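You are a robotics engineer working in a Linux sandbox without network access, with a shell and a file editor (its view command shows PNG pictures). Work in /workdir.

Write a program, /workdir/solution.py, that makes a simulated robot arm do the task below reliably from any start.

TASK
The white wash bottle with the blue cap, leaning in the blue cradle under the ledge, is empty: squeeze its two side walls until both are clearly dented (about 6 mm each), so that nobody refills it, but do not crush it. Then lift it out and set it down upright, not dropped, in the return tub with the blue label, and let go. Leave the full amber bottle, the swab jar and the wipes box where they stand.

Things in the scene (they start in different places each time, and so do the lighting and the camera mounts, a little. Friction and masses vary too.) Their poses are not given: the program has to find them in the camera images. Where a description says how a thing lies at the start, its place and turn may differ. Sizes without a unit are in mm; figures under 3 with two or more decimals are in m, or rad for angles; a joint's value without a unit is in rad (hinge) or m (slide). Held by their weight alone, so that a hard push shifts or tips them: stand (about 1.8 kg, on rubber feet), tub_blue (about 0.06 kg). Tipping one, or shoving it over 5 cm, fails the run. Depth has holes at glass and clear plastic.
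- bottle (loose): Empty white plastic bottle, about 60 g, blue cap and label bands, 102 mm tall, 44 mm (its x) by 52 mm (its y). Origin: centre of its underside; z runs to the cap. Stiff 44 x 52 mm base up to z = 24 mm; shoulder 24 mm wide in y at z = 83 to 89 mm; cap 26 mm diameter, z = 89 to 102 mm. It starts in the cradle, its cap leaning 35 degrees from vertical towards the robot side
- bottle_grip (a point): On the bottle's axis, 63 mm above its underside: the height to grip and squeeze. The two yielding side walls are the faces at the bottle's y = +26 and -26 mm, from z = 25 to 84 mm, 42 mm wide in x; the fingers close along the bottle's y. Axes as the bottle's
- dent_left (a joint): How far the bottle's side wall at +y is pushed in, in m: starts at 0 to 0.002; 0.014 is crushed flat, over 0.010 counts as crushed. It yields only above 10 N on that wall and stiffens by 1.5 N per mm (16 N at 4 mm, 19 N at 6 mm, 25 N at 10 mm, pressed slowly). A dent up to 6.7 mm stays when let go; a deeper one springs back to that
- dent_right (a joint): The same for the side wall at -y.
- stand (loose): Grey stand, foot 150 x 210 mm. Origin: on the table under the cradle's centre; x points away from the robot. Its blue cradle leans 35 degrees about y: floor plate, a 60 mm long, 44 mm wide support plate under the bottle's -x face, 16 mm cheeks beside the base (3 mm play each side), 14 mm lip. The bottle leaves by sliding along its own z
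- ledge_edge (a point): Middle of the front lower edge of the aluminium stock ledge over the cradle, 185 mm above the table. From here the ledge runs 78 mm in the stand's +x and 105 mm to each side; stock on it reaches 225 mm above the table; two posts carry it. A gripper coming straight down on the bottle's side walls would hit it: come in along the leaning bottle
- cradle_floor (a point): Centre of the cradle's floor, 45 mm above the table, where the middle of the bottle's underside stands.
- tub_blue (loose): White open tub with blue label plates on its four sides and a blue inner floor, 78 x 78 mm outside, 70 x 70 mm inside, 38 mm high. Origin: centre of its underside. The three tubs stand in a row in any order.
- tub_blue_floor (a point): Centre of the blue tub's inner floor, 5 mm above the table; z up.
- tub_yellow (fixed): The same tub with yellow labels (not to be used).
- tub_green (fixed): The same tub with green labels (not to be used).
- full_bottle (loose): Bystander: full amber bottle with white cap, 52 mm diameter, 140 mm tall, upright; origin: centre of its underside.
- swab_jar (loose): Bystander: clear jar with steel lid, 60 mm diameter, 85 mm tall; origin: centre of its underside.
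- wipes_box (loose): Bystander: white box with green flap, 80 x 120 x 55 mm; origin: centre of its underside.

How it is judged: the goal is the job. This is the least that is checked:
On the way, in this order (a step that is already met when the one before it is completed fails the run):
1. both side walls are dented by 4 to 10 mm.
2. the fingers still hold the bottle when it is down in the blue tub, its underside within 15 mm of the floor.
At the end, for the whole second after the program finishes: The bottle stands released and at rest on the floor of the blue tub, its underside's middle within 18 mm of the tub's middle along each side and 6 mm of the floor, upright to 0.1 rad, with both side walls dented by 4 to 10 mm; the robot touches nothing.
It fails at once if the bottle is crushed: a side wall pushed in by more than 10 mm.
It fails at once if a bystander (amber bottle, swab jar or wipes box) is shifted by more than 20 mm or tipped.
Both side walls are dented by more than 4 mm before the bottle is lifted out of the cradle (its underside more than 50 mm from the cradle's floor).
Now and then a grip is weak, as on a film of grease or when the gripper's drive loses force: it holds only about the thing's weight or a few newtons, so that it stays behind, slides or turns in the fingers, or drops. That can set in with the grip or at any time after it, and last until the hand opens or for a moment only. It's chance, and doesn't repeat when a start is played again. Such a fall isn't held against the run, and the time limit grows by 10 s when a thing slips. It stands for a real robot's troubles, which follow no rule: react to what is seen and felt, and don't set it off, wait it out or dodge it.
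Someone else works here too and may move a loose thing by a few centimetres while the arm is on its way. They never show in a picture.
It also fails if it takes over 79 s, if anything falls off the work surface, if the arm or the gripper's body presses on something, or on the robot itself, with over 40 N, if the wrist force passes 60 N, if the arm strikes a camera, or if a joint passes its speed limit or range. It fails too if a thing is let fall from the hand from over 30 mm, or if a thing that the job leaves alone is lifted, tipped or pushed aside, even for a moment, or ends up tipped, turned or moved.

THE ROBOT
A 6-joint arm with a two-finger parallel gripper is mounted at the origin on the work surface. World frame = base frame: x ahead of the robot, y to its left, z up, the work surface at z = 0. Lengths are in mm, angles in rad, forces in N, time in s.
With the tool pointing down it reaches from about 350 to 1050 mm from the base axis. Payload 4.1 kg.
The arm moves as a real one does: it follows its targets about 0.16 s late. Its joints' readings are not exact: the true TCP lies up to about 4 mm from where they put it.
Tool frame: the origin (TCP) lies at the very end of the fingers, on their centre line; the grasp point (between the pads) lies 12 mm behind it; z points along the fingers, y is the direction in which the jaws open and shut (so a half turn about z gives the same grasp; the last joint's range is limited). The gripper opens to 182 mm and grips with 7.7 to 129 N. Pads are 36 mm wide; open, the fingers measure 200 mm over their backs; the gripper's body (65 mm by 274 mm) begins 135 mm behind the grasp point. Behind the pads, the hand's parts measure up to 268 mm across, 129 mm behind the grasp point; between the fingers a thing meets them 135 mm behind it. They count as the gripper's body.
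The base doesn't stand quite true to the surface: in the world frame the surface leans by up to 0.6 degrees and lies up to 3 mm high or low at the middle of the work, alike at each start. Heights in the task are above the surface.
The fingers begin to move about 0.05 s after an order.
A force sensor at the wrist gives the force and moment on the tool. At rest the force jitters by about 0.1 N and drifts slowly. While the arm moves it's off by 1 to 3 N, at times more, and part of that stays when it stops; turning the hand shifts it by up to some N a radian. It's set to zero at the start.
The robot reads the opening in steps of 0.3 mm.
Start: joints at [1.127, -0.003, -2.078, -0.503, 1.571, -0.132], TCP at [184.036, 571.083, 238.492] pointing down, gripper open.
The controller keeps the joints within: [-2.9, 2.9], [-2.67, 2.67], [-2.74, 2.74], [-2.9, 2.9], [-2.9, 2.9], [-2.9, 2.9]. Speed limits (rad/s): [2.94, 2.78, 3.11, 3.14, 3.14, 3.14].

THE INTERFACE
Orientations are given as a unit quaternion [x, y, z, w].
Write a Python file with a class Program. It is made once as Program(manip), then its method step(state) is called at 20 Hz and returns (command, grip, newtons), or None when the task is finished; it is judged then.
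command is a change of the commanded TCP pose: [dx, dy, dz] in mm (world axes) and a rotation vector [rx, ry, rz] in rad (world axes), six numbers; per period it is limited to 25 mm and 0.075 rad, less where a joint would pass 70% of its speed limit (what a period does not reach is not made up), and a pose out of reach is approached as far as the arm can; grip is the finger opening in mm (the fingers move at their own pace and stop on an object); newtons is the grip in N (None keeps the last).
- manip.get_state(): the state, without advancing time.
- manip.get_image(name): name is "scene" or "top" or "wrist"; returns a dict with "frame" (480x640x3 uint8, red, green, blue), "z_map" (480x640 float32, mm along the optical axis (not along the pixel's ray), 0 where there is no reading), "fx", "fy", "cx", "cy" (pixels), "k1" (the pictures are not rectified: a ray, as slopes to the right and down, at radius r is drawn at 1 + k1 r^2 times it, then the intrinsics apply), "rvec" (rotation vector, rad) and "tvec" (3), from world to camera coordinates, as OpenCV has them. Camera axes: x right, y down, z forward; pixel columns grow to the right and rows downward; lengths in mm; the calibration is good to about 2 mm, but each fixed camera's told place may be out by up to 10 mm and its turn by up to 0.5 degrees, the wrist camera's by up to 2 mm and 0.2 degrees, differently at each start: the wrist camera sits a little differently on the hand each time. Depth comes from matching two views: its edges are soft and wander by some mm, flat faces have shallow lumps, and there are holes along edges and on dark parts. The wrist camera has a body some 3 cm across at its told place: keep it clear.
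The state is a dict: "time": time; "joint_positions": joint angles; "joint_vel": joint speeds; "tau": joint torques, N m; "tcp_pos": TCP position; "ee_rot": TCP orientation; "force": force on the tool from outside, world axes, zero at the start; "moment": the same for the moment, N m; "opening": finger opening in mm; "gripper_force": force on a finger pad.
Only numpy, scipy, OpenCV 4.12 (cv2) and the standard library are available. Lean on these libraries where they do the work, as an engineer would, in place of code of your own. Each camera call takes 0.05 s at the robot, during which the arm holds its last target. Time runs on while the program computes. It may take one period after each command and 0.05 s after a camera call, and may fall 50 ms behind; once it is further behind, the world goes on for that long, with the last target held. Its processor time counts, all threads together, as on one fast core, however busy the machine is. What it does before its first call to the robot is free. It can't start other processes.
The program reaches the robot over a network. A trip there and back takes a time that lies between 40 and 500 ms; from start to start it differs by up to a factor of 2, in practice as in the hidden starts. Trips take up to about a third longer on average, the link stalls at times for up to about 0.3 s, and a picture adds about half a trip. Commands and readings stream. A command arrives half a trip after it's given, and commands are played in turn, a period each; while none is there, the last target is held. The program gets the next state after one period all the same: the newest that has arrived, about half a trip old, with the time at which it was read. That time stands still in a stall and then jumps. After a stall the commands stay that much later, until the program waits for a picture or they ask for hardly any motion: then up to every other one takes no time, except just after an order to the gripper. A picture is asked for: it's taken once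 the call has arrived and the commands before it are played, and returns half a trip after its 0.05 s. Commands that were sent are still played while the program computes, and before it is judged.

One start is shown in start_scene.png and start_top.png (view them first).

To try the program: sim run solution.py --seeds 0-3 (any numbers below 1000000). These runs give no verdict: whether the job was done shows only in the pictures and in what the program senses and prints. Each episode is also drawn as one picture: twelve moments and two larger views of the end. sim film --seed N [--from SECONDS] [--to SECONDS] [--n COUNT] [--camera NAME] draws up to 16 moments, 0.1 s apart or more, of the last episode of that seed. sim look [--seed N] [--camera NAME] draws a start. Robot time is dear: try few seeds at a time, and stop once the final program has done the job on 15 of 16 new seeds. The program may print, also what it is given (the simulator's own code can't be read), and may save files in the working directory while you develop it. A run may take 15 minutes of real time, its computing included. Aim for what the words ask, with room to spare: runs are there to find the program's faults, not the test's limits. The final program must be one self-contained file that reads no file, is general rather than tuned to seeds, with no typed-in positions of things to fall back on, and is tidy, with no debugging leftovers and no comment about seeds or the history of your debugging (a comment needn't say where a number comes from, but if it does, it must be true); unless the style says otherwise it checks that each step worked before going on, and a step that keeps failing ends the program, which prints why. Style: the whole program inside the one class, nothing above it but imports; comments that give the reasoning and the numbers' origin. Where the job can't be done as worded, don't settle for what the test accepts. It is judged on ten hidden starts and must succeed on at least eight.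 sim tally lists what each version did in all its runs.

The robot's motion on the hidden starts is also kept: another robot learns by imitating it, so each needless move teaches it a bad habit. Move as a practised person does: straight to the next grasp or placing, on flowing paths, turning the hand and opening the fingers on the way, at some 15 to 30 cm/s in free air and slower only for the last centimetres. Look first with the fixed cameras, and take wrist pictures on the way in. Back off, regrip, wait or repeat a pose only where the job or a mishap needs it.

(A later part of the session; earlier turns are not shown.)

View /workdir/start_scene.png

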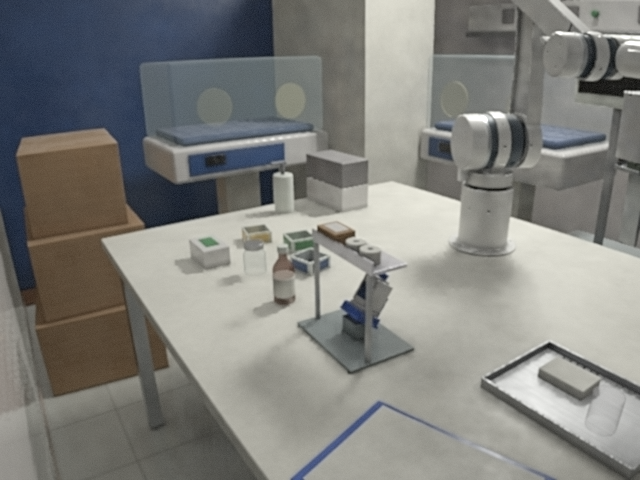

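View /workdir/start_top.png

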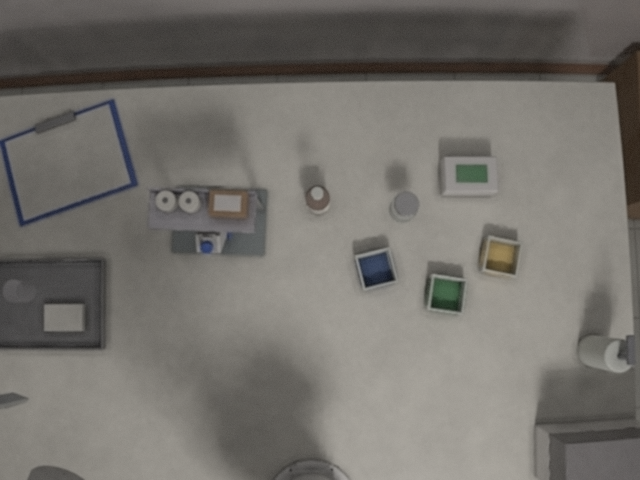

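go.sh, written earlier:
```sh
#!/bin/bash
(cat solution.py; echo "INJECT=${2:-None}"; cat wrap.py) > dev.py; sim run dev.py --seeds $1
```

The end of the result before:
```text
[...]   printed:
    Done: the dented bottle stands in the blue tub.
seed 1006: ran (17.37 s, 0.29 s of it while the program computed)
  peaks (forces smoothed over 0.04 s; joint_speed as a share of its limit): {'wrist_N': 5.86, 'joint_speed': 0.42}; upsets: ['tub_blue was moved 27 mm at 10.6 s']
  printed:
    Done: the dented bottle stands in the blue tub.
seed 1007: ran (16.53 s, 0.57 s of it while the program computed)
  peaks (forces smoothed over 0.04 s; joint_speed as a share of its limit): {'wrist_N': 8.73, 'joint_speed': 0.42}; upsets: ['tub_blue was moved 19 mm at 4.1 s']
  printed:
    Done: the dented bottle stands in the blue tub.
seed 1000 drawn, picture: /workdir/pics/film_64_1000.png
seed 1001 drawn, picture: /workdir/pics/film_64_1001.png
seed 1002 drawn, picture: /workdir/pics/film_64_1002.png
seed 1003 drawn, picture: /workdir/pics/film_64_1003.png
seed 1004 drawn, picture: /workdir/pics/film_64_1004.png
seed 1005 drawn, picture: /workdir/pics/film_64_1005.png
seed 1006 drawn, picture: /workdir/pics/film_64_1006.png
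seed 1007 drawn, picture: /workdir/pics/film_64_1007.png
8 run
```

```bash
cd /workdir && cat go.sh && ./go.sh 1002 2>&1 | tail -30; cat tr.py
```

```bash
cd /workdir && cat solution.py | sed -n 1,620p
```

```bash
cd /workdir && cat solution.py | sed -n '621,$p'
```

```text
#!/bin/bash
(cat solution.py; echo "INJECT=${2:-None}"; cat wrap.py) > dev.py; sim run dev.py --seeds $1
seed 1002: ran (19.79 s, 0.43 s of it while the program computed)
  peaks (forces smoothed over 0.04 s; joint_speed as a share of its limit): {'wrist_N': 21.45, 'joint_speed': 0.42}
  printed:
    LOG r409684
    0.5 top [597.4 171.3  -0.2 -19.1] [ 368.5 -298.2    5.    89.8]
    3.2 stand [588.2 184.3   6.4 -18.5]
    3.2 fit 3 [586.4 184.   51.9 -18.1 -34.5  -0.1] ('0.98', True) inhand [  -8.9   -3.8  126.1   -0.1   -0.3 -179.7]
    5.0 fit 3 [586.6 183.7  51.7 -18.5 -34.9  -0. ] ('1.00', True) inhand [  -2.7    0.4   52.1   -0.1   -0.2 -180. ]
    7.1 press True 39.2 19.0 [ 0.7 -0.8 -6.6] [0. 0. 0.]
    10.9 fit 21 [ 335.5 -283.8   82.6   -0.2    0.8    0.4] ('0.90', True) inhand [  -3.2   -0.5   51.6   -0.1   -1.1 -180. ]
    10.9 tub True [ 367.6 -284.1   10.1   85.5]
    12.2 trouble bump [ 0.1  1.7 16.4]
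    13.1 fit 22 [ 366.6 -294.7   43.6   -5.     0.9   -1.6] ('0.83', True) inhand [ -4.6  -0.8  50.2  -0.2  -2.3 179.2]
    13.1 lower blocked [-10.7   0.   33.6 -90.5   0.9  -1.6]
    The bottle did not reach the tub's floor: lifting it again.
    14.6 fit 21 [ 341.4 -288.5   94.9   -4.     0.1   -1.9] ('0.83', True) inhand [ -5.1   0.3  49.9  -0.2  -2.7 178.5]
    14.6 tub True [ 366.4 -290.9   10.2   84.7]
    16.9 fit 21 [ 367.4 -291.7    9.6   -5.1   -0.4   -0.6] ('0.91', True) inhand [ -4.7   1.3  50.   -0.3  -2.4 178. ]
    16.9 lower None [ -0.7  -1.1  -0.5 -89.9  -0.4  -0.6]
    18.4 fit 4 [ 368.1 -294.     9.    -4.7   -0.6   -0.3] ('0.96', True) inhand [ -2.   10.4 121.5  -0.6  -2.  178. ]
    Done: the dented bottle stands in the blue tub.
    18.4 end
seed 1002 drawn, picture: /workdir/pics/film_65_1002.png
1 run
from u import *
import sys
log,ims=pickle.load(open(f'data/{sys.argv[1]}.pkl','rb')); a,b,n=map(float,sys.argv[2:5])
for i in range(1,len(log),int(n)):
    l=log[i]
    if a<=l['time']<=b: print(f"{l['time']:.2f} v {20*np.linalg.norm(l['cmd'][:3,3]-log[i-1]['cmd'][:3,3]):4.0f} co {l['co']:.1f} op {l['opening']:.1f} gf {l['gripper_force']:.1f} F",l['force'].round(1),'cmd',l['cmd'][:3,3].round(1),'tcp',l['tcp_pos'].round(1))
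```

```text
from itertools import product
from types import SimpleNamespace

import cv2
import numpy as np
from scipy.interpolate import BSpline
from scipy.ndimage import uniform_filter1d
from scipy.optimize import least_squares
from scipy.spatial.transform import Rotation
from scipy.stats import theilslopes


class Program:
    """Dent the wash bottle in its cradle, then stand it in the blue tub.

    The top camera gives the layout, good to 1 or 2 cm. The wrist camera gives the
    millimetres on the way in; as it rides on the hand, the arm's own error cancels.
    The job is a generator that yields one command per period. Poses are 4 x 4
    matrices; lengths are in mm, angles in rad, forces in N.
    """

    PERIOD = 0.05
    SPEED = 280.0           # mm/s in free air
    ACCEL = 700.0           # mm/s^2: 7 % of g adds little load to a weak grip
    TURN_SPEED = 1.3        # rad/s for the hand and for each joint: below what the controller clips
    ATTEMPTS = 5            # grasps before giving up

    # A wall yields at 10 N plus 1.5 N/mm, so 19 N makes the 6 mm dent and 17 N holds
    # without deepening it. Crushing would take 25 N.
    SQUEEZE_FORCE = 19.0
    HOLD_FORCE = 17.0
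    SQUEEZE_STOP = 37.0     # a second safeguard: 7.5 mm a wall, should the force run high
    WALLS = 52.0            # across the undented side walls
    GRIP_HEIGHT = 63.0      # on the bottle's axis
    PAD_DEPTH = 12.0        # from the grasp point to the TCP
    CAP = np.array([0.0, 0.0, 95.5])    # the cap's centre, in the bottle
    LEAN = np.radians(35.0)
    LEDGE_X = -32.0         # the ledge's front edge in the stand and the height of its upper
    LEDGE_TOP = 193.0       # face, both measured in wrist pictures
    RIM = 33.0              # a tub's rim above its inner floor

    class Failure(Exception):
        """A step that cannot be made to work; it ends the program."""

    def __init__(self, manip):
        self.manip = manip
        self.state = None
        self.target = None          # the commanded TCP pose
        self.opening = 182.0
        self.force = self.SQUEEZE_FORCE
        self.rays = {}              # per camera: each pixel's undistorted ray
        self.eye = None             # the TCP's pose in the wrist camera
        self.first_top = None       # the top view before anything moved
        self.stand = None
        self.tub = None             # pose of the blue tub's inner floor
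        self.clutter = None         # points on everything but the stand and the bottle
        self.watch = None           # the running move's (force at its start, limit, holding)
        self.dented = False
        self.set_down = False       # the fingers held the bottle until it stood in the tub
        self.script = self._job()

    def step(self, state):
        self.state = state
        try:
            return next(self.script, None)
        except self.Failure as reason:
            print(f"Stopped: {reason}.")
            return None

    # ------------------------------------------------------------------ the job

    def _job(self):
        self.target = self._tcp()
        self._look("wrist")     # gives the camera's place on the hand, while the arm is still
        self._survey()
        plan = self._plan_in_cradle(self._seat())
        if plan is None:
            raise self.Failure("the arm cannot reach the bottle in its cradle")
        self.opening = plan.opening
        yield from self._travel([], plan.entry[0])
        expected = self._seat()
        for attempt in range(self.ATTEMPTS + 1):
            view, bottle = yield from self._locate(expected)
            if self.set_down and self._stands_in_tub(bottle):
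                print("Done: the dented bottle stands in the blue tub.")
                return
            if attempt == self.ATTEMPTS:
                break
            self.set_down = False
            plan, expected = yield from self._reach(view, bottle)
            if plan is None:
                continue
            if not (yield from self._close(plan)):
                yield from self._back_off(plan)
            elif plan.placeable:
                expected = yield from self._deliver(plan)
            else:
                expected = yield from self._lay_aside(plan)
        raise self.Failure(f"the bottle is not in the tub after {self.ATTEMPTS} attempts")

    def _locate(self, expected):
        """Find the bottle with the wrist camera, near `expected` or wherever it fell."""
        for attempt in range(4):
            view = self._look("wrist")
            if not self.dented or np.linalg.norm(self.target[:3, 3] - self._seat()[:3, 3]) < 200:
                self._update_stand(view)
            near = [self._seat()]
            if self.dented:     # a bottle that slides back may also perch on the cradle's lip
                near += [expected, self._seat() @ self._pose([10.0, 0, 14.0], y=-0.3)]
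            bottle = self._find_bottle(view, near)
            if bottle is None:
                bottle = self._search_bottle(view)
            if bottle is not None:
                return view, bottle
            print("The bottle is not in the wrist picture: looking from above.")
            yield from self._go_and_see(attempt)
        raise self.Failure("the bottle cannot be found")

    def _go_and_see(self, attempt):
        """Bring the wrist camera over whatever is new on the table in the top view."""
        spot = self._newcomer(self._look("top"))
        seat = self._seat()
        plan = self._plan_in_cradle(seat)
        if attempt == 0 and plan and (spot is None or np.linalg.norm(spot[:2] - seat[:2, 3]) < 80):
            # Most likely it stayed in the cradle, where it is no newcomer.
            yield from self._travel([], plan.entry[0])
            return
        if spot is None:
            # The arm itself is the likeliest cover: draw it back and up.
            spot = self.target[:3, 3] * [0.85, 0.85, 0.0]
        heading = np.arctan2(spot[1], spot[0])
        over = self._pose([spot[0], spot[1], 210.0 + 40.0 * attempt], z=heading)
        yield from self._travel([], over @ self._pose([-30.0, 0, 0], x=np.pi))
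        yield from self._settle()

    def _reach(self, view, bottle):
        """Put the open fingers round the bottle. Returns the plan (None if it failed) and
        the bottle's pose."""
        plan = self._plan_grasp(view, bottle)
        self.opening = plan.opening
        shift, turn = self._gap(self.target, plan.entry[0])
        if shift > 60 or turn > 0.35:
            # Seen from afar only: come round and look again on the way in.
            yield from self._travel([], plan.entry[0], plan.obstacles)
            view = self._look("wrist")
            seen = self._find_bottle(view, [plan.bottle])
            if seen is None or self._gap(seen, plan.bottle)[1] > 0.2:
                return None, bottle
            plan = self._replan(plan, seen)
        way_in = plan.entry[1:]
        for _ in range(3):
            bumped = yield from self._follow(self._curve(way_in), last=30.0, limit=12.0)
            bumped = bumped or (yield from self._settle())
            if bumped:
                print("The fingers met something on the way in.")
                break
            # Someone may have moved the stand since the last picture, and squeezing off
            # centre would dent one wall only.
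            view = self._look("wrist")
            seen = self._find_bottle(view, [plan.bottle], doubt=0.05)   # the ledge may hide most
            if seen is None:
                break
            point = [0, 0, self.GRIP_HEIGHT]
            error = self._apply(np.linalg.solve(plan.bottle, seen), point) - point
            if np.abs(error).max() < 3.0:
                plan.held = np.linalg.solve(view.tcp, seen)
                return plan, seen
            if np.abs(error).max() > 15.0:
                break
            plan = self._replan(plan, plan.bottle @ self._pose(error))
            way_in = plan.entry[-1:]
        yield from self._back_off(plan)
        return None, plan.bottle

    def _back_off(self, plan):
        """Open and withdraw the way the hand came."""
        self.opening = plan.opening
        here = self.target[:3, 3]
        left = np.linalg.norm(here - plan.entry[0][:3, 3])
        way = [p for p in plan.entry[:0:-1]
               if np.linalg.norm(p[:3, 3] - plan.entry[0][:3, 3]) < left - 5]
        yield from self._follow(self._curve(way + plan.entry[:1]), first=40.0, limit=40.0)

    def _close(self, plan):
        """Close on the bottle, denting it if that is still to do. True if the grip is sound."""
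        for _ in range(3):
            if self.dented:
                self.force = self.HOLD_FORCE
                width, stop = plan.width, plan.width - 6.0
            else:
                self.force = self.SQUEEZE_FORCE
                width, stop = self.WALLS, self.SQUEEZE_STOP
            balanced = yield from self._press(width + 5.0, stop)
            opening, force = self.state["opening"], self.state["gripper_force"]
            # Dented walls are 40 mm apart; 42 mm is still 5 mm a wall.
            widest = width + 4.0 if self.dented else 42.0
            if force > 0.85 * self.force and opening < widest and (balanced or self.dented):
                self.dented = True
                # Aiming 3 mm inside the walls keeps the force up, yet the fingers cannot
                # snap on to the cap if the bottle slides away.
                self.force, self.opening = self.HOLD_FORCE, opening - 3.0
                return True
            print(f"The grip is not sound ({force:.1f} N at {opening:.1f} mm): opening again.")
            self.opening = width + 12.0
            yield from self._await_fingers()
            if force > 0.85 * self.force:
                return False        # full force at the wrong width: the hand is badly placed
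        return False

    def _press(self, near, stop):
        """Close briskly to `near`, then slowly to `stop`, as the wall's law is for slow pressing.

        The wrist's sideways force is the difference between the two walls' forces, so the
        hand gives way to it to make the dents equal. True if they are.
        """
        rest = self.state["force"].copy()
        across = self.target[:3, 1]
        history, given = [], 0.0
        while len(history) < 40:
            fast = self.opening > near
            self.opening = max(self.opening - 7.0, near) if fast else max(self.opening - 0.7, stop)
            side = (self.state["force"] - rest) @ across
            # 0.03 mm a period per newton stays stable with half a second of delay.
            give = 0.03 * np.clip(side, -10, 10) if abs(side) > 2.0 and abs(given) < 6 else 0.0
            given += give
            yield self._order(self._pose(give * across) @ self.target)
            if self.opening == stop:
                history.append((self.state["time"], self.state["opening"]))
                then = [o for t, o in history if t <= self.state["time"] - 0.15]
                firm = self.state["gripper_force"] > 0.95 * self.force
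                if firm and then and then[-1] - self.state["opening"] < 0.2 and abs(side) < 3.0:
                    break
        return abs(side) < 3.0      # 3 N makes 2 mm of difference between the dents

    def _deliver(self, plan):
        """Carry the bottle to the tub, set it down and let go. Returns where it should be."""
        held, way_out = plan.held, plan.exit
        for _ in range(3):
            place = self._choose_placing(held, 35.0)     # the tub's place is still rough
            trouble = yield from self._travel(way_out, self._hover(place, held), held=held)
            if trouble:
                break
            view = self._look("wrist")
            seen = self._find_held(view, held)
            if seen is None:
                trouble = "lost"
                break
            held, way_out = seen, []
            if not self._update_tub(view):
                print("The blue tub is not under the hand: looking from above.")
                self.tub = self._find_tub_from_above(self._look("top"), self.tub)
                continue
            trouble, held = yield from self._lower(held)
            if trouble != "blocked":
                break
            print("The bottle did not reach the tub's floor: lifting it again.")
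            way_out = [self._pose([0, 0, 30.0]) @ self.target]
        else:
            raise self.Failure("the bottle cannot be lowered into the blue tub")

        self.set_down = trouble is None
        return (yield from self._let_go(held, trouble))

    def _lay_aside(self, plan):
        """Move an awkwardly lying bottle to where a better grasp is open. Returns its pose."""
        print("The bottle cannot be stood up from where it lies: moving it to a clear spot.")
        place = self._choose_clear_spot(plan)
        above = self._pose([0, 0, 60.0]) @ place
        trouble = yield from self._travel(plan.exit, above, held=plan.held)
        if not trouble:
            down = self._curve([place])
            trouble = yield from self._follow(down, last=12.0, limit=7.0, holding=True)
            trouble = trouble or (yield from self._settle())
            if trouble == "bump" and self.target[2, 3] < place[2, 3] + 12:
                trouble = None      # the table
        return (yield from self._let_go(plan.held, trouble))

    def _let_go(self, held, trouble):
        """End a carry: open the fingers and clear the bottle. Returns its last known pose."""
        if trouble == "bump":
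            raise self.Failure("the hand met something while it carried the bottle")
        bottle = self.target @ held
        self.opening = self.state["opening"] + 22.0
        yield from self._await_fingers()
        # 80 mm back takes the fingertips above the cap.
        back = 80.0
        if trouble == "lost":
            print("The bottle slipped from the fingers.")
            back = min(back, 150.0 - self.target[2, 3])
        if back > 5:
            away = self._ease(self.target @ self._pose([0, 0, -back]))
            yield from self._follow(self._curve([away]), first=80.0)
        return bottle

    def _lower(self, held):
        """Lower the held bottle on to the tub's floor. Returns the trouble, if any, and the
        bottle's pose in the hand."""
        place = self._choose_placing(held, 15.0)
        heights = [self.RIM + 30, self.RIM + 18, self.RIM, 15.0]
        for _ in range(3):
            # The arm stops about 1 mm short of its target, and the pads let any excess slide.
            way = [self._pose([0, 0, h]) @ place for h in heights + [-1.5]]
            trouble = yield from self._follow(self._curve(way), last=10.0, limit=7.0, holding=True)
            trouble = trouble or (yield from self._settle())
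            if trouble == "lost":
                return trouble, held
            if trouble == "bump" and abs(self.target[2, 3] - place[2, 3]) < 4.0:
                return None, held
< truncated lines 309-374 >
...gertips are 33 mm short of the cap.
            entry = [self._ease(bottle @ self._pose([0, 0, back]) @ grip)
                     for back in (84.0, 72.0, 50.0, 25.0)] + [bottle @ grip]
            leave = [bottle @ self._pose([x, 0, z], y=np.radians(a)) @ grip for x, z, a in way_out]
            poses = np.array(entry + leave)
            if self._reachable(poses).all() and self._clearance(poses, ledge, 40.0).min() > 4:
                return SimpleNamespace(bottle=bottle, entry=entry, exit=leave, opening=92.0,
                                       width=40.0, obstacles=None, placeable=True)
        return None

    def _fingers_down(self):
        """The TCP in a frame at the grasp point whose z runs back up the fingers."""
        return self._pose([0, 0, -self.PAD_DEPTH], x=np.pi)

    def _ease(self, pose):
        """Straighten a leaning hand about its fingertips until the arm can hold the pose."""
        options = np.array([pose @ self._pose(y=-a) for a in np.radians(np.arange(0, 21, 2))])
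        return options[np.argmax(self._reachable(options))]

    def _plan_fallen(self, view, bottle):
        """The best clear grasp of a bottle that stands or lies anywhere.

        The hand comes in at a slant from the cap's side, so that a lying bottle's quarter
        turn is shared between the picking and the placing. A grasp from which the bottle
        cannot be stood in the tub is a last resort, good for moving it only.
        """
        table = self.stand[2, 3]
        seen = view.points[view.solid & ~view.hand]
        seen = seen[(np.linalg.norm(seen[:, :2] - bottle[:2, 3], axis=1) < 300)
                    & (seen[:, 2] > table + 5)][::3]
        seen = seen[self._bottle_distance(self._apply(np.linalg.inv(bottle), seen)) > 7]
        known = self._obstacles()
        obstacles = np.vstack([self._columns(seen, 6.0), known[known[:, 2] > 90]])
        best, best_cost = None, np.inf
        for cost, grasp, width, direct in sorted(self._grasps(bottle), key=lambda g: g[0]):
            if cost > best_cost:
                break
            entry = [grasp @ self._pose([0, 0, -back]) for back in (90, 75, 50, 25, 0)]
            if not self._reachable(np.array(entry)).all():
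                continue
            room = self._clearance(np.array(entry[::2]), obstacles, width + 16).min()
            if room < 1.5:
                continue
            placeable = direct and self._placings(np.linalg.solve(grasp, bottle)) != []
            cost += 0.01 * max(12 - room, 0) ** 2 + 4.0 * (direct and not placeable)
            if cost < best_cost:
                best_cost = cost
                best = SimpleNamespace(bottle=bottle, entry=entry, width=width, obstacles=obstacles,
                                       opening=width + 16 + min(room, 10), placeable=placeable)
        if best is None:
            raise self.Failure("no clear grasp of the fallen bottle is in reach")
        # Lift it straight up, unless the ledge is overhead; then back out along the fingers.
        grasp = best.entry[-1]
        up = np.array([self._pose([0, 0, h]) @ grasp for h in (20.0, 45.0, 70.0, 95.0)])
        room = self._clearance(up, known[known[:, 2] > 150], 44.0, np.linalg.solve(grasp, bottle))
        if room.min() > 12 and self._reachable(up).all():
            best.exit = list(up)
        else:
            best.exit = [self._pose([0, 0, 15.0]) @ p for p in best.entry[-2::-1]]
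        return best

    def _grasps(self, bottle):
        """Grasps from above that keep the pads off the table, as (cost, TCP pose, the bottle's
        width there, whether the fingers would stay above the tub's rim)."""
        slants = np.radians([0, 20, -20, 35, -35, 45, -45, 55, -55, 70, -70, 90, -90])
        # (height on the bottle, slant from its axis, spin about the fingers, widths in y and x):
        # across the body, across the base, and from end to end.
        holds = [(height, slant, 0.0, (40.0, 42.0)) for height in (63, 48, 80) for slant in slants]
        holds += [(8, slant, 0.0, (52.0, 44.0)) for slant in slants[-2:]]
        holds += [(51, np.pi / 2, spin, (102.0, 102.0)) for spin in slants[-2:]]
        for (height, slant, spin, widths), side, shallow in product(holds, range(4), (0, 8)):
            grasp = (bottle @ self._pose([0, 0, height], z=side * np.pi / 2) @ self._pose(y=slant)
                     @ self._pose([0, 0, shallow], z=spin) @ self._fingers_down())
            width = widths[side % 2]
            tilt = np.arccos(np.clip(-grasp[2, 2], -1, 1))
            lowest = grasp[2, 3] - 18 * abs(grasp[2, 0]) - (width / 2 + 22) * abs(grasp[2, 1])
            if tilt < 1.0 and lowest > self.stand[2, 3] + 4:
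                direct = abs(slant) < 1.0 and height >= self.GRIP_HEIGHT
                cost = (tilt ** 2 + (slant ** 2 if direct else 4.0) + 0.02 * shallow
                        + 0.15 * (side % 2) + 0.02 * abs(height - self.GRIP_HEIGHT)
                        + 0.2 * self._gap(self.target, grasp)[1])
                yield cost, grasp, width, direct

    def _choose_clear_spot(self, plan):
        """The TCP pose that lays the bottle down near by with room for a slanted grasp."""
        obstacles = np.vstack([self._obstacles(), plan.obstacles[::4]])
        # It is laid on whichever face is lowest now.
        roll = np.pi / 2 * np.round(np.arctan2(plan.bottle[2, 1], -plan.bottle[2, 0]) / (np.pi / 2))
        rest = self.stand[2, 3] + (22.0 if abs(np.cos(roll)) > 0.5 else 26.0)
        here = plan.bottle[:2, 3]
        options = []
        for radius, bearing, turn in product(range(380, 640, 50), np.arange(-4, 5) * 0.14,
                                             (0.0, 0.8, -0.8, 1.5, -1.5)):
            bearing += np.arctan2(here[1], here[0])
            lying = (self._pose(z=bearing) @ self._pose([radius, 0, rest], z=turn)
                     @ self._pose(y=np.pi / 2))
            place = lying @ self._pose(z=roll) @ np.linalg.inv(plan.held)
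            cost = np.linalg.norm(lying[:2, 3] - here) + 80 * self._gap(self.target, place)[1]
            options.append((cost, lying, place))
        for _, lying, place in sorted(options, key=lambda option: option[0]):
            regrasp = (lying @ self._pose([0, 0, self.GRIP_HEIGHT], y=-np.pi / 4)
                       @ self._fingers_down())
            poses = np.array([p @ self._pose([0, 0, -back])
                              for p in (place, regrasp) for back in (0, 90)])
            if (self._reachable(poses).all()
                    and self._clearance(poses[:2], obstacles, plan.opening, plan.held).min() > 25
                    and self._clearance(poses[2:], obstacles, 66.0).min() > 25):
                return place
        raise self.Failure("there is no clear spot to lay the bottle on")

    def _placings(self, held):
        """The TCP poses, of the four ways round, that stand the bottle square in the tub,
        each with the room that it leaves the hand's wide body."""
        obstacles = self._obstacles()
        obstacles = obstacles[obstacles[:, 2] > 55]     # the hand stays above the tubs
        options = []
        for quarter in range(4):
            place = self.tub @ self._pose(z=quarter * np.pi / 2) @ np.linalg.inv(held)
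            poses = np.array([place, self._hover(place, held), place @ self._pose([0, 0, -80.0])])
            if self._reachable(poses, elbow=2.73).all():    # no leaning can spare the elbow here
                options.append((place, self._clearance(poses, obstacles, 62.0, held).min()))
        return [option for option in options if option[1] > 5]

    def _choose_placing(self, held, margin):
        """The placing with the least turning, unless it leaves less room than `margin`."""
        def cost(option):
            turn = abs(self._angles(option[0])[0] - self._angles(self.target)[0])
            return turn + 0.02 * max(margin - option[1], 0) ** 2

        options = self._placings(held)
        if not options:
            raise self.Failure("the arm cannot stand the bottle in the blue tub")
        return min(options, key=cost)[0]

    def _hover(self, place, held):
        """The pose for the last picture: late, as the tub may yet be moved, but above the rims
        even if the bottle has slid, and short enough to see the tub past the bottle."""
        above = self._pose([0, 0, self.RIM + 42]) @ place
        to_camera = self.eye @ np.linalg.inv(above)
        corners = self._apply(self.eye @ held, list(product((-22, 22), (-26, 26), (0, 90))))
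        # The hand and its load fill the picture's lower part; the tub's middle should be
        # drawn 0.06 rad (some 20 mm) above them.
        slope = (corners[:, 1] / corners[:, 2]).min() - 0.06
        sight = np.array([0, 1, -slope])
        ahead = place[:3, 0] * [1, 1, 0] / np.hypot(*place[:2, 0])
        rim = self._apply(to_camera @ self.tub, [0, 0, self.RIM])
        short = -(sight @ rim) / (sight @ to_camera[:3, :3] @ ahead)
        return self._pose(-np.clip(short, 0, 220) * ahead) @ above

    def _route(self, way_out, goal, obstacles, held):
        """Guide poses from `way_out` down to `goal`: straight, or bowed aside and upwards at
        three places as little as the obstacles and the arm's reach demand."""
        start = way_out[-1] if way_out else self.target
        ends = np.array([start, goal])
        guides = self._curve([goal], start, 11)[[3, 6, 9]]
        guides[:, 2, 3] += np.array([0, 0.5, 1]) * min(0.15 * self._gap(start, goal)[0], 35.0)
        aside = np.cross([0, 0, 1], goal[:3, 3] - start[:3, 3])
        aside /= max(np.linalg.norm(aside), 1e-6)
        room_at_ends = self._clearance(ends, obstacles, self.opening, held)
        leaving = self._gap(self.target, start)[0]

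        def assess(bow):
            way = way_out + [self._pose(side * aside + [0, 0, up]) @ pose
                             for (side, up), pose in zip(bow.reshape(3, 2), guides)] + [goal]
            poses = self._curve(way, count=50)
            poses = poses[np.argmax(np.linalg.norm(poses[:, :3, 3] - self.target[:3, 3], axis=1)
                                    >= leaving):]
            room = self._clearance(poses, obstacles, self.opening, held)
            # 30 mm of room covers the top camera's error; near the ends there may be less.
            to_ends = np.linalg.norm(poses[:, None, :3, 3] - ends[:, :3, 3], axis=2)
            wanted = np.minimum(30.0, (0.7 * room_at_ends + 0.1 * to_ends).min(axis=1))
            bad = (room < 0.7 * wanted) | ~self._reachable(poses)
            fault = (np.maximum(wanted - room, 0) ** 2).sum() + 300 * bad.sum()
            return SimpleNamespace(cost=fault + 0.003 * bow @ bow, fault=fault, bow=bow, way=way,
                                   clear=(room > wanted / 3).all())

        best = assess(np.zeros(6))
        # A move shifts one guide or several neighbours: to either side, or up or down.
        moves = [np.kron(which, how) for how in ([1, 0], [-1, 0], [0, 1], [0, -1])
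                 for which in ([1, 0, 0], [0, 1, 0], [0, 0, 1], [0, 1, 1], [1, 1, 1])]
        for stride in (160, 80, 80, 40, 40, 40, 20, 20) if best.fault > 20 else ():
            bows = [best.bow + stride * move for move in moves]
            best = min([best] + [assess(bow) for bow in bows if bow[1::2].min() >= 0],
                       key=lambda option: option.cost)
        if not best.clear:
            raise self.Failure("there is no clear path for the hand")
        return best.way

    def _obstacles(self):
        """Points on the things to keep clear of; the stand's come from its known shape."""
        front, back = self.LEDGE_X, self.LEDGE_X + 78
        parts = [np.mgrid[front:back:6j, -105:105:15j, 187:187:1j],         # ledge
                 np.mgrid[front + 25:back:4j, -100:100:11j, 225:225:1j],    # stock
                 np.mgrid[back - 8:back - 8:1j, -95:95:2j, 20:170:9j],      # posts
                 np.mgrid[-52:25:5j, -22:22:3j, 75:75:1j]]                  # cradle
        stand = np.vstack([p.reshape(3, -1).T for p in parts])
        return np.vstack([self.clutter, self._apply(self.stand, stand)])

    @staticmethod
    def _columns(points, cell):
        """Thin points out to a grid. Cameras see tops only, so fill in underneath, except
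        under the ledge."""
        low = points[:, 2] < 165
        filled = [points] + [points[low & (points[:, 2] > d + 15)] - [0, 0, d]
                             for d in range(20, 160, 20)]
        filled = np.vstack(filled)
        keys = np.floor(filled / cell).astype(np.int64) @ [1 << 40, 1 << 20, 1]
        return filled[np.unique(keys, return_index=True)[1]]

    def _hand_distance(self, local, opening):
        """Distance of points in the tool frame from the fingers, the body and the camera
        (at the place on the hand that its calibration gives)."""
        mirrored = np.stack([local[..., 0], np.abs(local[..., 1]), local[..., 2]], axis=-1)
        return np.minimum.reduce([
            self._box(mirrored, [0, opening / 2 + 5, -71], [18, 5, 71]),
            self._box(local, [0, 0, -250], [33, 137, 109]),
            self._box(local, [80, 20, -244], [20, 20, 20])])

    def _clearance(self, poses, points, opening, held=None):
        """For each TCP pose, the room between the points and the wrist, hand and load."""
        local = (points[None] - poses[:, None, :3, 3]) @ poses[:, :3, :3]
        distance = self._hand_distance(local, opening)
        for joint in self._arm(poses)[1:]:      # housings, taken as balls of 70 mm radius
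            distance = np.fmin(distance, np.linalg.norm(points - joint[:, None], axis=2) - 70)
        if held is not None:
            in_bottle = (local - held[:3, 3]) @ held[:3, :3]
            distance = np.minimum(distance, self._box(in_bottle, [0, 0, 48], [22, 26, 48]))
        return distance.min(axis=1)

    def _arm(self, poses):
        """Inverse kinematics in the arm's starting posture: the joint angles (NaN out of
        reach) and the places of the fourth and fifth joints. The link lengths are fitted to
        the arm's joint and TCP readings."""
        shoulder, upper, fore, sideways, wrist, tool = 311.58, 448.26, 426.54, 78.7, 222.74, 315.54
        x, z = poses[:, :3, 0], poses[:, :3, 2]
        hub = poses[:, :3, 3] - tool * z
        with np.errstate(invalid="ignore"):
            q1 = (np.arctan2(hub[:, 1], hub[:, 0])
                  - np.arcsin(sideways / np.hypot(hub[:, 0], hub[:, 1])))
            outward = np.column_stack([np.cos(q1), np.sin(q1), 0 * q1])
            axis = np.cross([0, 0, 1], outward)
            link = np.cross(z, axis)
            link /= np.linalg.norm(link, axis=1, keepdims=True)
            fourth = hub - wrist * link
            r, h = (fourth * outward).sum(1), fourth[:, 2] - shoulder
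            bend = np.arccos((r * r + h * h - upper ** 2 - fore ** 2) / (2 * upper * fore))
            q2 = np.arctan2(r, h) - np.arctan2(fore * np.sin(bend), upper + fore * np.cos(bend))
```

```text
            q4 = np.arctan2((link * outward).sum(1), link[:, 2]) - q2 - bend
            q5 = np.arccos(-(z * axis).sum(1))
            q6 = np.arctan2((x * np.cross(z, link)).sum(1), (x * link).sum(1))
        return np.column_stack([q1, q2, -bend, q4, q5, q6]), fourth, hub

    def _reachable(self, poses, elbow=2.7):
        """Inside the joint ranges with a margin, away from the stretched elbow and the
        wrist's singularity, the wrist neither folded against the forearm nor near the table."""
        q, fourth, fifth = self._arm(poses)
        inside = ((q > [-2.8, -1.2, -elbow, -2.35, 0.5, -2.7])
                  & (q < [2.8, 1.5, -0.4, 1.5, 2.6, 2.7]))
        return inside.all(axis=1) & (fourth[:, 2] > 135) & (fifth[:, 2] > 170)

    # ------------------------------------------------------------------ motion

    def _travel(self, way_out, goal, obstacles=None, held=None):
        """Leave by `way_out` and come down to `goal` in one sweep."""
        obstacles = self._obstacles() if obstacles is None else obstacles
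        way = self._route(way_out, goal, obstacles, held)
        return (yield from self._follow(self._curve(way), first=35.0 if way_out else None,
                                        holding=held is not None))

    def _angles(self, pose):
        """A TCP orientation as (heading, tilt about x, tilt about y). The heading is counted
        from the arm's own direction, so blending never winds the last joint past its stop."""
        axis = np.cross([0, 0, -1.0], pose[:3, 2])
        tilt = axis * np.arccos(np.clip(-pose[2, 2], -1, 1)) / max(np.linalg.norm(axis), 1e-9)
        x = Rotation.from_rotvec(-tilt).apply(pose[:3, 0])
        hub = pose[:3, 3] - 315.0 * pose[:3, 2]
        arm = np.arctan2(hub[1], hub[0])
        heading = arm + (np.arctan2(x[1], x[0]) - arm + np.pi) % (2 * np.pi) - np.pi
        return np.array([heading, tilt[0], tilt[1]])

    def _curve(self, way, start=None, count=200):
        """Poses on a B-spline from the present target, guided by `way`, to its last pose."""
        way = [self.target if start is None else start] + list(way)
        control = np.array([np.r_[p[:3, 3], self._angles(p)] for p in way])
        degree = min(3, len(way) - 1)
        knots = np.r_[[0] * degree, np.linspace(0, 1, len(way) - degree + 1), [1] * degree]
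        c = BSpline(knots, control, degree)(np.linspace(0, 1, count))
        poses = np.tile(np.eye(4), (count, 1, 1))
        poses[:, :3, 3] = c[:, :3]
        poses[:, :3, :3] = (Rotation.from_rotvec(np.c_[c[:, 4:], np.zeros(count)])
                            * Rotation.from_euler("z", c[:, 3:4])
                            * Rotation.from_euler("x", np.pi)).as_matrix()
        return poses

    def _follow(self, poses, first=None, last=None, limit=25.0, holding=False):
        """Run along the poses, from rest to rest. `first` and `last` are slow speeds for the
        ends. Returns "bump" if the force changes by `limit`, "lost" if the load goes."""
        if poses[:, 2, 2].max() > -0.35 or poses[:, 2, 3].min() < self.stand[2, 3]:
            raise self.Failure("a planned move would take the hand into the table")
        turns = Rotation.from_matrix(poses[:, :3, :3])
        spins = (turns[1:] * turns[:-1].inv()).as_rotvec()
        joints = np.nan_to_num(np.abs(np.diff(self._arm(poses)[0], axis=0))).max(axis=1)
        angle = np.maximum(np.linalg.norm(spins, axis=1), np.where(joints < 1, joints, 0))
        shifts = np.diff(poses[:, :3, 3], axis=0)
        # A turn counts as some length too, so that turning on the spot also ramps up.
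        steps = np.maximum(np.linalg.norm(shifts, axis=1), 60.0 * angle) + 1e-6
        done = np.r_[0, np.cumsum(steps)]
        bends = np.linalg.norm(np.diff(shifts / steps[:, None], axis=0), axis=1) / steps[1:]
        speed = np.r_[0, np.minimum(self.TURN_SPEED * steps[1:] / (angle[1:] + 1e-9),
                                    np.sqrt(self.ACCEL / (bends + 1e-9))), 0]
        speed = np.minimum(speed, self.SPEED)
        # Gently at first: a joint that starts or reverses sticks, and the hand strays by some mm.
        for slow, ramp in ((first, 1.8 * done), (last, 2.3 * (done[-1] - done))):
            if slow is not None:
                speed = np.minimum(speed, slow + ramp)
        # No faster anywhere than the acceleration allows from, or down to, any other place.
        speed = np.sqrt((speed ** 2 + 2 * self.ACCEL * np.abs(done[:, None] - done)).min(axis=1))
        times = np.r_[0, np.cumsum(2 * steps / (speed[1:] + speed[:-1]))]
        ticks = np.arange(0, times[-1] + 2 * self.PERIOD, self.PERIOD)
        index = uniform_filter1d(np.interp(ticks, times, np.arange(len(poses))), 3, mode="nearest")

        self.watch = (self.state["force"].copy(), limit, holding)
        for position in index:
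            trouble = yield from self._trouble()
            if trouble:
                return trouble
            i = min(int(position), len(poses) - 2)
            part = position - i
            pose = poses[i] + part * (poses[i + 1] - poses[i])
            pose[:3, :3] = Rotation.from_rotvec(part * spins[i]).as_matrix() @ poses[i, :3, :3]
            yield self._order(pose)
        return None

    def _trouble(self):
        """Check on the running move. After a bump, take back the commands sent since."""
        rest, limit, holding = self.watch
        if holding and self.state["gripper_force"] < 3 and self.state["opening"] < self.opening + 1:
            self.watch = (rest, np.inf, False)
            return "lost"
        if np.linalg.norm(self.state["force"] - rest) > limit:
            self.watch = (rest, np.inf, False)
            touch = self._tcp()
            parts = 1 + int(self._gap(self.target, touch)[0] / 15)
            for pose in self._curve([touch], count=parts + 1)[1:]:
                yield self._order(pose)
            return "bump"
        return None

    def _settle(self):
        """Wait until the arm has caught up with its target, still watching the last move."""
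        for _ in range(40):
            trouble = yield from self._trouble()
            if trouble:
                return trouble
            shift, turn = self._gap(self.target, self._tcp())
            if shift < 2.5 and turn < 0.01 and np.abs(self.state["joint_vel"]).max() < 0.015:
                return None
            yield self._order(self.target)
        # The controller drops what it cannot reach, so carry on from where the arm is.
        self.target = self._tcp()
        return None

    def _await_fingers(self):
        """Wait until the fingers have opened as ordered."""
        for _ in range(50):
            yield self._order(self.target)
            if self.state["opening"] > self.opening - 8:
                return
        raise self.Failure("the fingers do not open")

    def _order(self, pose):
        turn = Rotation.from_matrix(pose[:3, :3] @ self.target[:3, :3].T).as_rotvec()
        command = np.r_[pose[:3, 3] - self.target[:3, 3], turn]
        self.target = pose
        return command, float(self.opening), float(self.force)

    def _tcp(self):
        pose = self._pose(self.state["tcp_pos"])
        pose[:3, :3] = Rotation.from_quat(self.state["ee_rot"]).as_matrix()
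        return pose

    # ------------------------------------------------------------------ seeing

    def _look(self, camera):
        """Take a picture and turn it into world points with a mask of what is blue."""
        image = self.manip.get_image(camera)
        self.state = self.manip.get_state()
        lens = np.array([[image["fx"], 0, image["cx"]], [0, image["fy"], image["cy"]], [0, 0, 1]])
        bend = np.array([image["k1"], 0, 0, 0])
        depth = image["z_map"]
        if camera not in self.rays:
            pixels = np.indices(depth.shape, np.float32)[::-1].reshape(2, -1).T
            flat = cv2.undistortPoints(pixels[:, None].copy(), lens, bend).reshape(*depth.shape, 2)
            self.rays[camera] = np.dstack([flat, np.ones_like(depth)])
        from_world = self._pose(image["tvec"])
        from_world[:3, :3] = Rotation.from_rotvec(image["rvec"]).as_matrix()
        pose = np.linalg.inv(from_world)
        rays = self.rays[camera] @ pose[:3, :3].T.astype(np.float32)
        points = rays * depth[..., None] + pose[:3, 3].astype(np.float32)
        # Soft edges smear points along the line of sight: drop slopes steeper than 8 to 1.
        filled = cv2.medianBlur(depth, 3)
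        jump = cv2.morphologyEx(filled, cv2.MORPH_GRADIENT, np.ones((3, 3), np.uint8))
        solid = (depth > 0) & (jump < 2 * 8 * depth / image["fx"])
        # Blueness is the log of blue over red, less that of the greys, which carry the light's
        # tint. Blue parts read about 0.27 even washed out, the bluish grey stand about 0.1.
        red, green, blue = cv2.split(cv2.GaussianBlur(image["frame"], (3, 3), 0) + np.float32(8))
        blueness = np.log(blue / red)
        greys = blueness[::8, ::8][np.abs(blueness[::8, ::8]) < 0.2]
        blueness = np.where(blue > green, blueness - np.median(greys), 0)
        view = SimpleNamespace(points=points, rays=rays, depth=depth, solid=solid,
                               blueness=blueness, blue=blueness > 0.18, hand=np.zeros_like(solid),
                               origin=pose[:3, 3], from_world=from_world, lens=lens, bend=bend)
        if camera == "wrist":
            # The state is newer than the picture, so the hand's pose comes from the camera's.
            if self.eye is None:
                self.eye = from_world @ self._tcp()
            view.tcp = pose @ self.eye
            # The fingertips are 260 mm from the camera; the rest of the hand is nearer.
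            close = (depth > 0) & (depth < 275)
            local = self._apply(np.linalg.inv(view.tcp), points[close])
            view.hand[close] = ((local[:, 2] < -125)
                                | (self._hand_distance(local, self.state["opening"]) < 3.5))
        else:
            self._level(view)
        return view

    @staticmethod
    def _level(view):
        """Make a fixed camera's heights count from the table, which its told pose misses by
        up to a centimetre or two."""
        sample = view.points[::8, ::8][view.solid[::8, ::8]]
        sample = np.c_[sample, np.ones(len(sample))]
        plane = np.zeros(3)
        for tolerance in (30, 12, 6, 4):
            on = np.abs(sample[:, 2] - sample[:, [0, 1, 3]] @ plane) < tolerance
            plane = np.linalg.lstsq(sample[on][:, [0, 1, 3]], sample[on, 2], rcond=None)[0]
        view.points[..., 2] -= view.points[..., :2] @ plane[:2] + plane[2]

    @staticmethod
    def _blobs(mask, least):
        """Pixel indices of the mask's connected parts that have `least` pixels or more."""
        count, labels, stats, _ = cv2.connectedComponentsWithStats(mask.astype(np.uint8))
        for label in range(1, count):
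            left, top, width, height, area = stats[label]
            if area >= least:
                rows, columns = np.nonzero(labels[top:top + height, left:left + width] == label)
                yield rows + top, columns + left

    def _survey(self):
        """Find the stand, the blue tub and the obstacles in one top picture."""
        for _ in range(3):
            view = self._look("top")
            self.stand = self._find_stand(view)
            self.tub = self._find_tub_from_above(view, None)
            if self.stand is not None and self.tub is not None:
                break
        else:
            raise self.Failure("the top camera does not show the stand and the blue tub")
        self.first_top = view
        points = view.points[view.depth > 0]
        points = points[(points[:, 2] > 18) & (points[:, 2] < 165)]
        on_stand = self._box(self._apply(np.linalg.inv(self.stand), points),
                             [0, 0, 0], [75, 105, 300]) < 12
        between = (self.stand[:2, 3] + self.tub[:2, 3]) / 2
        near = np.linalg.norm(points[:, :2] - between, axis=1) < 480
        robot = np.linalg.norm(points[:, :2], axis=1) < 200
        self.clutter = self._columns(points[near & ~on_stand & ~robot], 16.0)

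    def _find_stand(self, view):
        """The stand's pose from its ledge: a 78 x 210 mm patch, 185 to 225 mm up."""
        height = view.points[..., 2]
        mask = (view.solid & ~view.hand & (height > 176) & (height < 240)).astype(np.uint8)
        for blob in self._blobs(cv2.dilate(mask, np.ones((5, 5), np.uint8)), 800):
            points = view.points[blob][mask[blob] > 0]
            centre, size, angle = cv2.minAreaRect(points[:, :2].copy())
            if not (195 < max(size) < 235 and 45 < min(size) < 105):
                continue
            yaw = np.radians(angle - 90 if size[0] > size[1] else angle)
            if np.cos(yaw - np.arctan2(centre[1], centre[0])) < 0:
                yaw += np.pi        # the stand's x points away from the robot
            frame = self._pose([*centre, 0], z=yaw)
            x, y = ((points[:, :2] - centre) @ frame[:2, :2]).T
            # The front edge is the one side that is straight and never hidden by stock.
            strips = [(s, x[np.abs(y - s) < 5]) for s in np.arange(-90, 91, 10)]
            edge = np.array([(s, strip.min()) for s, strip in strips if len(strip)])
            slope, front = theilslopes(edge[:, 1], edge[:, 0], method="joint")[:2]
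            frame = frame @ self._pose([front, 0, 0], z=-np.arctan(slope))
            top = np.median(points[x < x.min() + 25, 2])
            return frame @ self._pose([-self.LEDGE_X, 0, top - self.LEDGE_TOP])
        return None

    def _update_stand(self, view):
        stand = self._find_stand(view)
        if stand is not None:
            self.stand = stand

    def _find_tub_from_above(self, view, otherwise):
        """The blue tub is the bluest patch of its size that lies low on the table."""
        low = (np.abs(view.points[..., 2] - 8) < 22) | (view.depth == 0)
        for level in (0.25, 0.18, 0.12):
            # Opening removes thin blue lines and the label plates.
            mask = cv2.morphologyEx((low & (view.blueness > level)).astype(np.uint8),
                                    cv2.MORPH_OPEN, np.ones((7, 7), np.uint8))
            for blob in sorted(self._blobs(mask, 250), key=lambda b: -view.blueness[b].mean()):
                points = view.points[blob][view.depth[blob] > 0]
                if len(points) > 150:
                    centre, size, angle = cv2.minAreaRect(points[:, :2].copy())
                    if min(size) > 42 and max(size) < 92:
                        return self._pose([*centre, 5.0], z=np.radians(angle))
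        return otherwise

    def _update_tub(self, view):
        """Fit a square to the rim round the blue floor in a wrist picture. True if it fits."""
        near = np.linalg.norm(view.points[..., :2] - self.tub[:2, 3], axis=2) < 130
        low = near & view.solid & view.blue & (np.abs(view.points[..., 2] - self.tub[2, 3]) < 12)
        blobs = list(self._blobs(cv2.erode(low.astype(np.uint8), np.ones((3, 3), np.uint8)), 200))
        if not blobs:
            return False
        floor = view.points[max(blobs, key=lambda b: len(b[0]))]
        middle = np.median(floor, axis=0)
        points = view.points[near & (view.depth > 0) & ~view.hand]
        rim = points[(np.abs(points[:, 2] - middle[2] - self.RIM) < 6)
                     & (np.linalg.norm(points[:, :2] - middle[:2], axis=1) < 80)]
        if len(rim) < 150:
            return False
        rim, floor = rim[::1 + len(rim) // 300, :2], floor[::1 + len(floor) // 100, :2]

        def misfit(p):
            turn = np.array([[np.cos(p[2]), -np.sin(p[2])], [np.sin(p[2]), np.cos(p[2])]])
            # The rim's centre line is 37 mm from the middle, and the floor lies inside it.
            return np.r_[np.abs((rim - p[:2]) @ turn).max(axis=1) - 37,
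                         np.maximum(np.abs((floor - p[:2]) @ turn).max(axis=1) - 35, 0)]

        yaw = np.arctan2(self.tub[1, 0], self.tub[0, 0])
        fit = min((least_squares(misfit, [*middle[:2], yaw + turn], loss="cauchy", f_scale=2.5,
                                 x_scale=[1, 1, 0.03], max_nfev=30, ftol=1e-4)
                   for turn in (0.0, 0.5, -0.5)), key=lambda f: f.cost)
        on_rim = rim[np.abs(fit.fun[:len(rim)]) < 3.5] - fit.x[:2]
        bearings = np.floor(np.arctan2(on_rim[:, 1], on_rim[:, 0]) / np.radians(10))
        if len(np.unique(bearings)) < 15:       # 150 degrees of rim include a corner
            return False
        self.tub = self._pose([*fit.x[:2], middle[2]], z=fit.x[2])
        return True

    def _newcomer(self, view):
        """Where the top view shows a bottle-sized thing that was not there at the start."""
        before = np.where(self.first_top.depth > 0, self.first_top.points[..., 2], 0)
        before = cv2.dilate(before.astype(np.float32), np.ones((3, 3), np.uint8))
        height = view.points[..., 2]
        new = view.solid & (height > before + 20) & (height > 25) & (height < 125)
        new = cv2.morphologyEx(new.astype(np.uint8), cv2.MORPH_OPEN, np.ones((5, 5), np.uint8))
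        spots = [np.median(view.points[blob], axis=0) for blob in self._blobs(new, 80)]
        spots = [s for s in spots if np.hypot(*s[:2]) > 250]        # not the arm's own base
        return min(spots, key=lambda s: np.linalg.norm(s[:2] - self.target[:2, 3]), default=None)

    # ------------------------------------------------------------------ the bottle's pose

    def _bottle_boxes(self):
        """Base, body and shoulder as (centre, half sizes); the cap is a cylinder on top."""
        wall = 20.0 if self.dented else 25.0
        return [([0, 0, 12], [22, 26, 12]), ([0, 0, 54], [21, wall, 30]),
                ([0, 0, 86], [18, 12, 3])]

    def _bottle_distance(self, local):
        """Signed distance of points in the bottle's frame from its surface.

        Depth is missing along edges, which would let a sharp model slide about on a flat
        face. Edges rounded to 5 mm draw it to the middle.
        """
        base, body, shoulder = self._bottle_boxes()
        round_ = np.column_stack([np.hypot(local[:, 0], local[:, 1]), 0 * local[:, 0], local[:, 2]])
        return np.minimum.reduce(
            [self._box(round_, self.CAP, [13, 99, 6.5]), self._box(local, *shoulder)]
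            + [self._box(local, centre, np.subtract(half, 5)) - 5 for centre, half in (base, body)])

    def _bottle_skin(self):
        """Points on the bottle's surface with their normals, clear of the soft edges."""
        points, normals = [], []
        for centre, half in self._bottle_boxes()[:2]:
            for normal in np.vstack([np.eye(3), -np.eye(3)]):
                spans = [[n * h] if n else np.linspace(4 - h, h - 4, int(h / 3))
                         for n, h in zip(normal, half)]
                points.append(np.reshape(np.meshgrid(*spans), (3, -1)).T + centre)
                normals.append(np.tile(normal, (len(points[-1]), 1)))
        turn = np.linspace(0, 2 * np.pi, 14, endpoint=False)
        ring = np.column_stack([np.cos(turn), np.sin(turn), 0 * turn])
        up = np.tile([0.0, 0.0, 1.0], (len(ring), 1))
        points += [r * ring + z * up for r, z in ((13, 94), (13, 98), (9, 102), (4, 102))]
        points, normals = np.vstack(points), np.vstack(normals + [ring, ring, up, up])
        outer = self._bottle_distance(points + normals) > 0.9
        return points[outer], normals[outer]

    def _agreement(self, view, bottle, skin, doubt, tolerance=3.0):
        """How well the picture bears out a pose, up to 1: the share of the surface facing the
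        camera that is seen in place, less the share that the camera sees through. Surface
        hidden behind something else counts towards the whole by `doubt`."""
        local, normals = skin
        points = self._apply(view.from_world @ bottle, local)
        normals = normals @ (view.from_world @ bottle)[:3, :3].T
        facing = -(normals * points).sum(1) / np.linalg.norm(points, axis=1)
        facing[facing < 0.15] = 0       # no sound depth at a grazing angle
        v, u = self._pixels(view, points)
        depth = view.depth[v, u]
        behind = (depth - points[:, 2]) * facing
        in_place = (depth > 0) & (np.abs(behind) < tolerance)
        through = (depth > 0) & (behind > tolerance)
        # The cap must be blue wherever the hand does not cover it.
        cap = facing * ((local[:, 2] > 90) & ~view.hand[v, u])
        blue = view.blue[v, u] & (np.abs(behind) < 2 * tolerance)
        blue_cap = (cap @ blue + 2) / (cap.sum() + 2)
        hidden = (depth > 0) & (behind < -tolerance)
        shape = (facing @ in_place - facing @ through) / (facing @ np.where(hidden, doubt, 1.0))
        return shape * min(1.0, blue_cap / 0.4)

    @staticmethod
    def _pixels(view, points):
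        """Rows and columns at which points in the camera's frame are drawn."""
        pixels = cv2.projectPoints(points, np.zeros(3), np.zeros(3), view.lens, view.bend)[0][:, 0]
        return tuple(np.clip(np.rint(pixels[:, ::-1]), 0, [479, 639]).astype(int).T)

    def _caps(self, view):
        """Centres of the blue patches that could be the cap."""
        for blob in self._blobs(view.blue & view.solid & ~view.hand, 60):
            points = view.points[blob]
            middle = np.median(points, axis=0)
            spread = np.percentile(np.linalg.norm(points - middle, axis=1), 90)
            if middle[2] > 20 and 7 < spread < 20:
                sight = middle - view.origin
                yield middle + 7.0 * sight / np.linalg.norm(sight)      # behind its surface

    def _fit_bottle(self, view, guess, stiffness):
        """Fit the bottle's shape to the depth points near a guess. `stiffness` is how firmly
        its shifts along and turns about its three axes are held to the guess."""
        centre = self._pose([0, 0, self.GRIP_HEIGHT])
        usable = (view.solid & ~view.hand)[::2, ::2]
        points = view.points[::2, ::2][usable]
        points = points[np.abs(points - self._apply(guess, [0, 0, 51.0])).max(axis=1) < 80]

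        def pose_of(p):
            move = self._pose(p[:3])
            move[:3, :3] = cv2.Rodrigues(p[3:])[0]
            return guess @ centre @ move @ np.linalg.inv(centre)

        def misfit(p, near, top):
            pose = pose_of(p)
            distance = self._bottle_distance((near - pose[:3, 3]) @ pose[:3, :3])
            # Depth edges wander, colour edges do not: the cap's outline fixes its centre.
            aside = [] if top is None else 8 * ((top - pose[:3, 3]) @ pose[:3, :2])
            return np.r_[np.arcsinh(distance), aside, np.multiply(stiffness, p)]

        p = np.zeros(6)
        for reach in (10.0, 5.0):
            pose = pose_of(p)
            local = (points - pose[:3, 3]) @ pose[:3, :3]
            near = points[np.abs(self._bottle_distance(local)) < reach]
            if len(near) < 40:
                break
            top = self._cap_top(view, pose) if reach < 10 else None
            p = least_squares(misfit, p, args=(near[::1 + len(near) // 350], top), max_nfev=12,
                              x_scale=[1, 1, 1, 0.03, 0.03, 0.03], ftol=1e-3).x
        return pose_of(p)

    def _cap_top(self, view, bottle):
        """The middle of the cap's top by its outline, if the whole disc faces the camera."""
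        middle, axis = self._apply(bottle, [0, 0, 102.0]), bottle[:3, 2]
        sight = view.origin - middle
        if sight @ axis < 0.8 * np.linalg.norm(sight):
            return None
        turn = np.linspace(0, 2 * np.pi, 24)
        ring = self._apply(view.from_world @ bottle,
                           np.column_stack([15 * np.cos(turn), 15 * np.sin(turn), 102 + 0 * turn]))
        depth = view.depth[self._pixels(view, ring)]
        if ((depth > 0) & (depth < ring[:, 2] - 20)).any():
            return None
        near = (view.depth[view.blue] == 0) | (
            np.linalg.norm(view.points[view.blue] - middle, axis=1) < 45)
        rays = view.rays[view.blue][near]
        hits = sight - rays * ((sight @ axis) / (rays @ axis))[:, None]
        hits = hits[np.linalg.norm(hits, axis=1) < 19]
        if len(hits) < 100:
            return None
        across = np.cross(axis, sight)
        across /= np.linalg.norm(across)
        towards = np.cross(across, axis)
        # The cap's side shows towards the camera, so only the far edge is the disc's own.
        far, close = np.percentile(hits @ towards, [0.5, 99.5])
        left, right = np.percentile(hits @ across, [0.5, 99.5])
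        if not (22 < right - left < 30 and close - far > 22):
            return None
        return middle + across * (left + right) / 2 + towards * (far + (right - left) / 2)

    def _best_fit(self, view, guesses, stiffness, tries, doubt):
        """Fit the few likeliest guesses. Returns the best agreement and its pose, or None for
        the pose if the picture bears out less than half of it."""
        skin = self._bottle_skin()
        rough = skin[0][::3], skin[1][::3]
        guesses = sorted(guesses, key=lambda g: -self._agreement(view, g, rough, 2 * doubt, 7.0))
        best = 0.5, None
        for guess in guesses[:tries]:
            bottle = self._fit_bottle(view, guess, stiffness)
            score = self._agreement(view, bottle, skin, doubt)
            if score > best[0]:
                best = score, bottle
            if score > 0.8:
                break
        return best

    def _at_caps(self, poses, caps, reach):
        """The poses, each moved so that its cap lies on each cap seen within `reach`."""
        moves = [(cap - self._apply(pose, self.CAP), pose) for cap in caps for pose in poses]
        return [self._pose(move) @ pose for move, pose in moves if np.linalg.norm(move) < reach]

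    def _find_bottle(self, view, expected, doubt=0.15):
        """The bottle, turned about as in one of the expected poses and within 8 cm of it."""
        guesses = expected + self._at_caps(expected, list(self._caps(view)), 80.0)
        # Until it has been handled, the cradle holds the bottle at a known angle.
        stiffness = [0.0] * 3 + [15.0 if self.dented else 80.0] * 3
        return self._best_fit(view, guesses, stiffness, tries=3, doubt=doubt)[1]

    def _find_held(self, view, held):
        """The bottle's pose in the hand. Flat pads keep it midway between them: it can only
        slide along them, and turn about the closing axis."""
        pivot = self._pose([0, 0, -self.PAD_DEPTH])
        poses = [view.tcp @ pivot @ self._pose(y=a) @ np.linalg.inv(pivot) @ held
                 for a in np.radians([0, 12, -12, 25, -25, 40, -40, 60, -60])]
        across = view.tcp[:3, 1]
        guesses = []
        for guess in poses + self._at_caps(poses, list(self._caps(view)), 50.0):
            aside = (self._apply(guess, [0, 0, self.GRIP_HEIGHT]) - view.tcp[:3, 3]) @ across
            guesses.append(self._pose(-aside * across) @ guess)
        closing = np.abs(held[1, :3]) > 0.7
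        stiffness = np.r_[np.where(closing, 3, 0), np.where(closing, 10, 300)]
        bottle = self._best_fit(view, guesses, stiffness, tries=3, doubt=0.2)[1]
        if bottle is None:
            # Hidden behind the hand, perhaps: the fingers' force tells whether it is there.
            return held if self.state["gripper_force"] > 8 else None
        return np.linalg.solve(view.tcp, bottle)

    def _search_bottle(self, view):
        """The bottle in any pose: standing, leaning or lying from each possible cap."""
        poses = [self._pose(z=heading) @ self._pose(y=tilt) @ self._pose(z=roll)
                 for tilt, count in ((0, 3), (0.6, 8), (1.15, 12), (np.pi / 2, 18))
                 for heading in np.arange(count) * 2 * np.pi / count for roll in (0, np.pi / 2)]
        fits = [(0, None)]
        for cap in self._caps(view):
            guesses = [g for g in self._at_caps(poses, [cap], np.inf) if g[2, 3] > -5]
            fits.append(self._best_fit(view, guesses, [0, 0, 0, 2, 2, 2], tries=3, doubt=0.5))
        return max(fits, key=lambda fit: fit[0])[1]

    # ------------------------------------------------------------------ geometry

    @staticmethod
    def _pose(position=(0.0, 0.0, 0.0), x=0.0, y=0.0, z=0.0):
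        """A shift, with a turn about one axis."""
        pose = np.eye(4)
        pose[:3, :3] = cv2.Rodrigues(np.array([x, y, z], float))[0]
        pose[:3, 3] = position
        return pose

    @staticmethod
    def _apply(pose, points):
        return np.asarray(points) @ pose[:3, :3].T + pose[:3, 3]

    @staticmethod
    def _gap(a, b):
        """The distance and the angle between two poses."""
        cosine = (np.trace(a[:3, :3].T @ b[:3, :3]) - 1) / 2
        return np.linalg.norm(a[:3, 3] - b[:3, 3]), np.arccos(np.clip(cosine, -1, 1))

    @staticmethod
    def _box(points, centre, half):
        """Signed distance of points from a box."""
        x, y, z = (np.abs(points[..., i] - centre[i]) - half[i] for i in range(3))
        outside = np.sqrt(np.maximum(x, 0) ** 2 + np.maximum(y, 0) ** 2 + np.maximum(z, 0) ** 2)
        return outside + np.minimum(np.maximum(np.maximum(x, y), z), 0)
```

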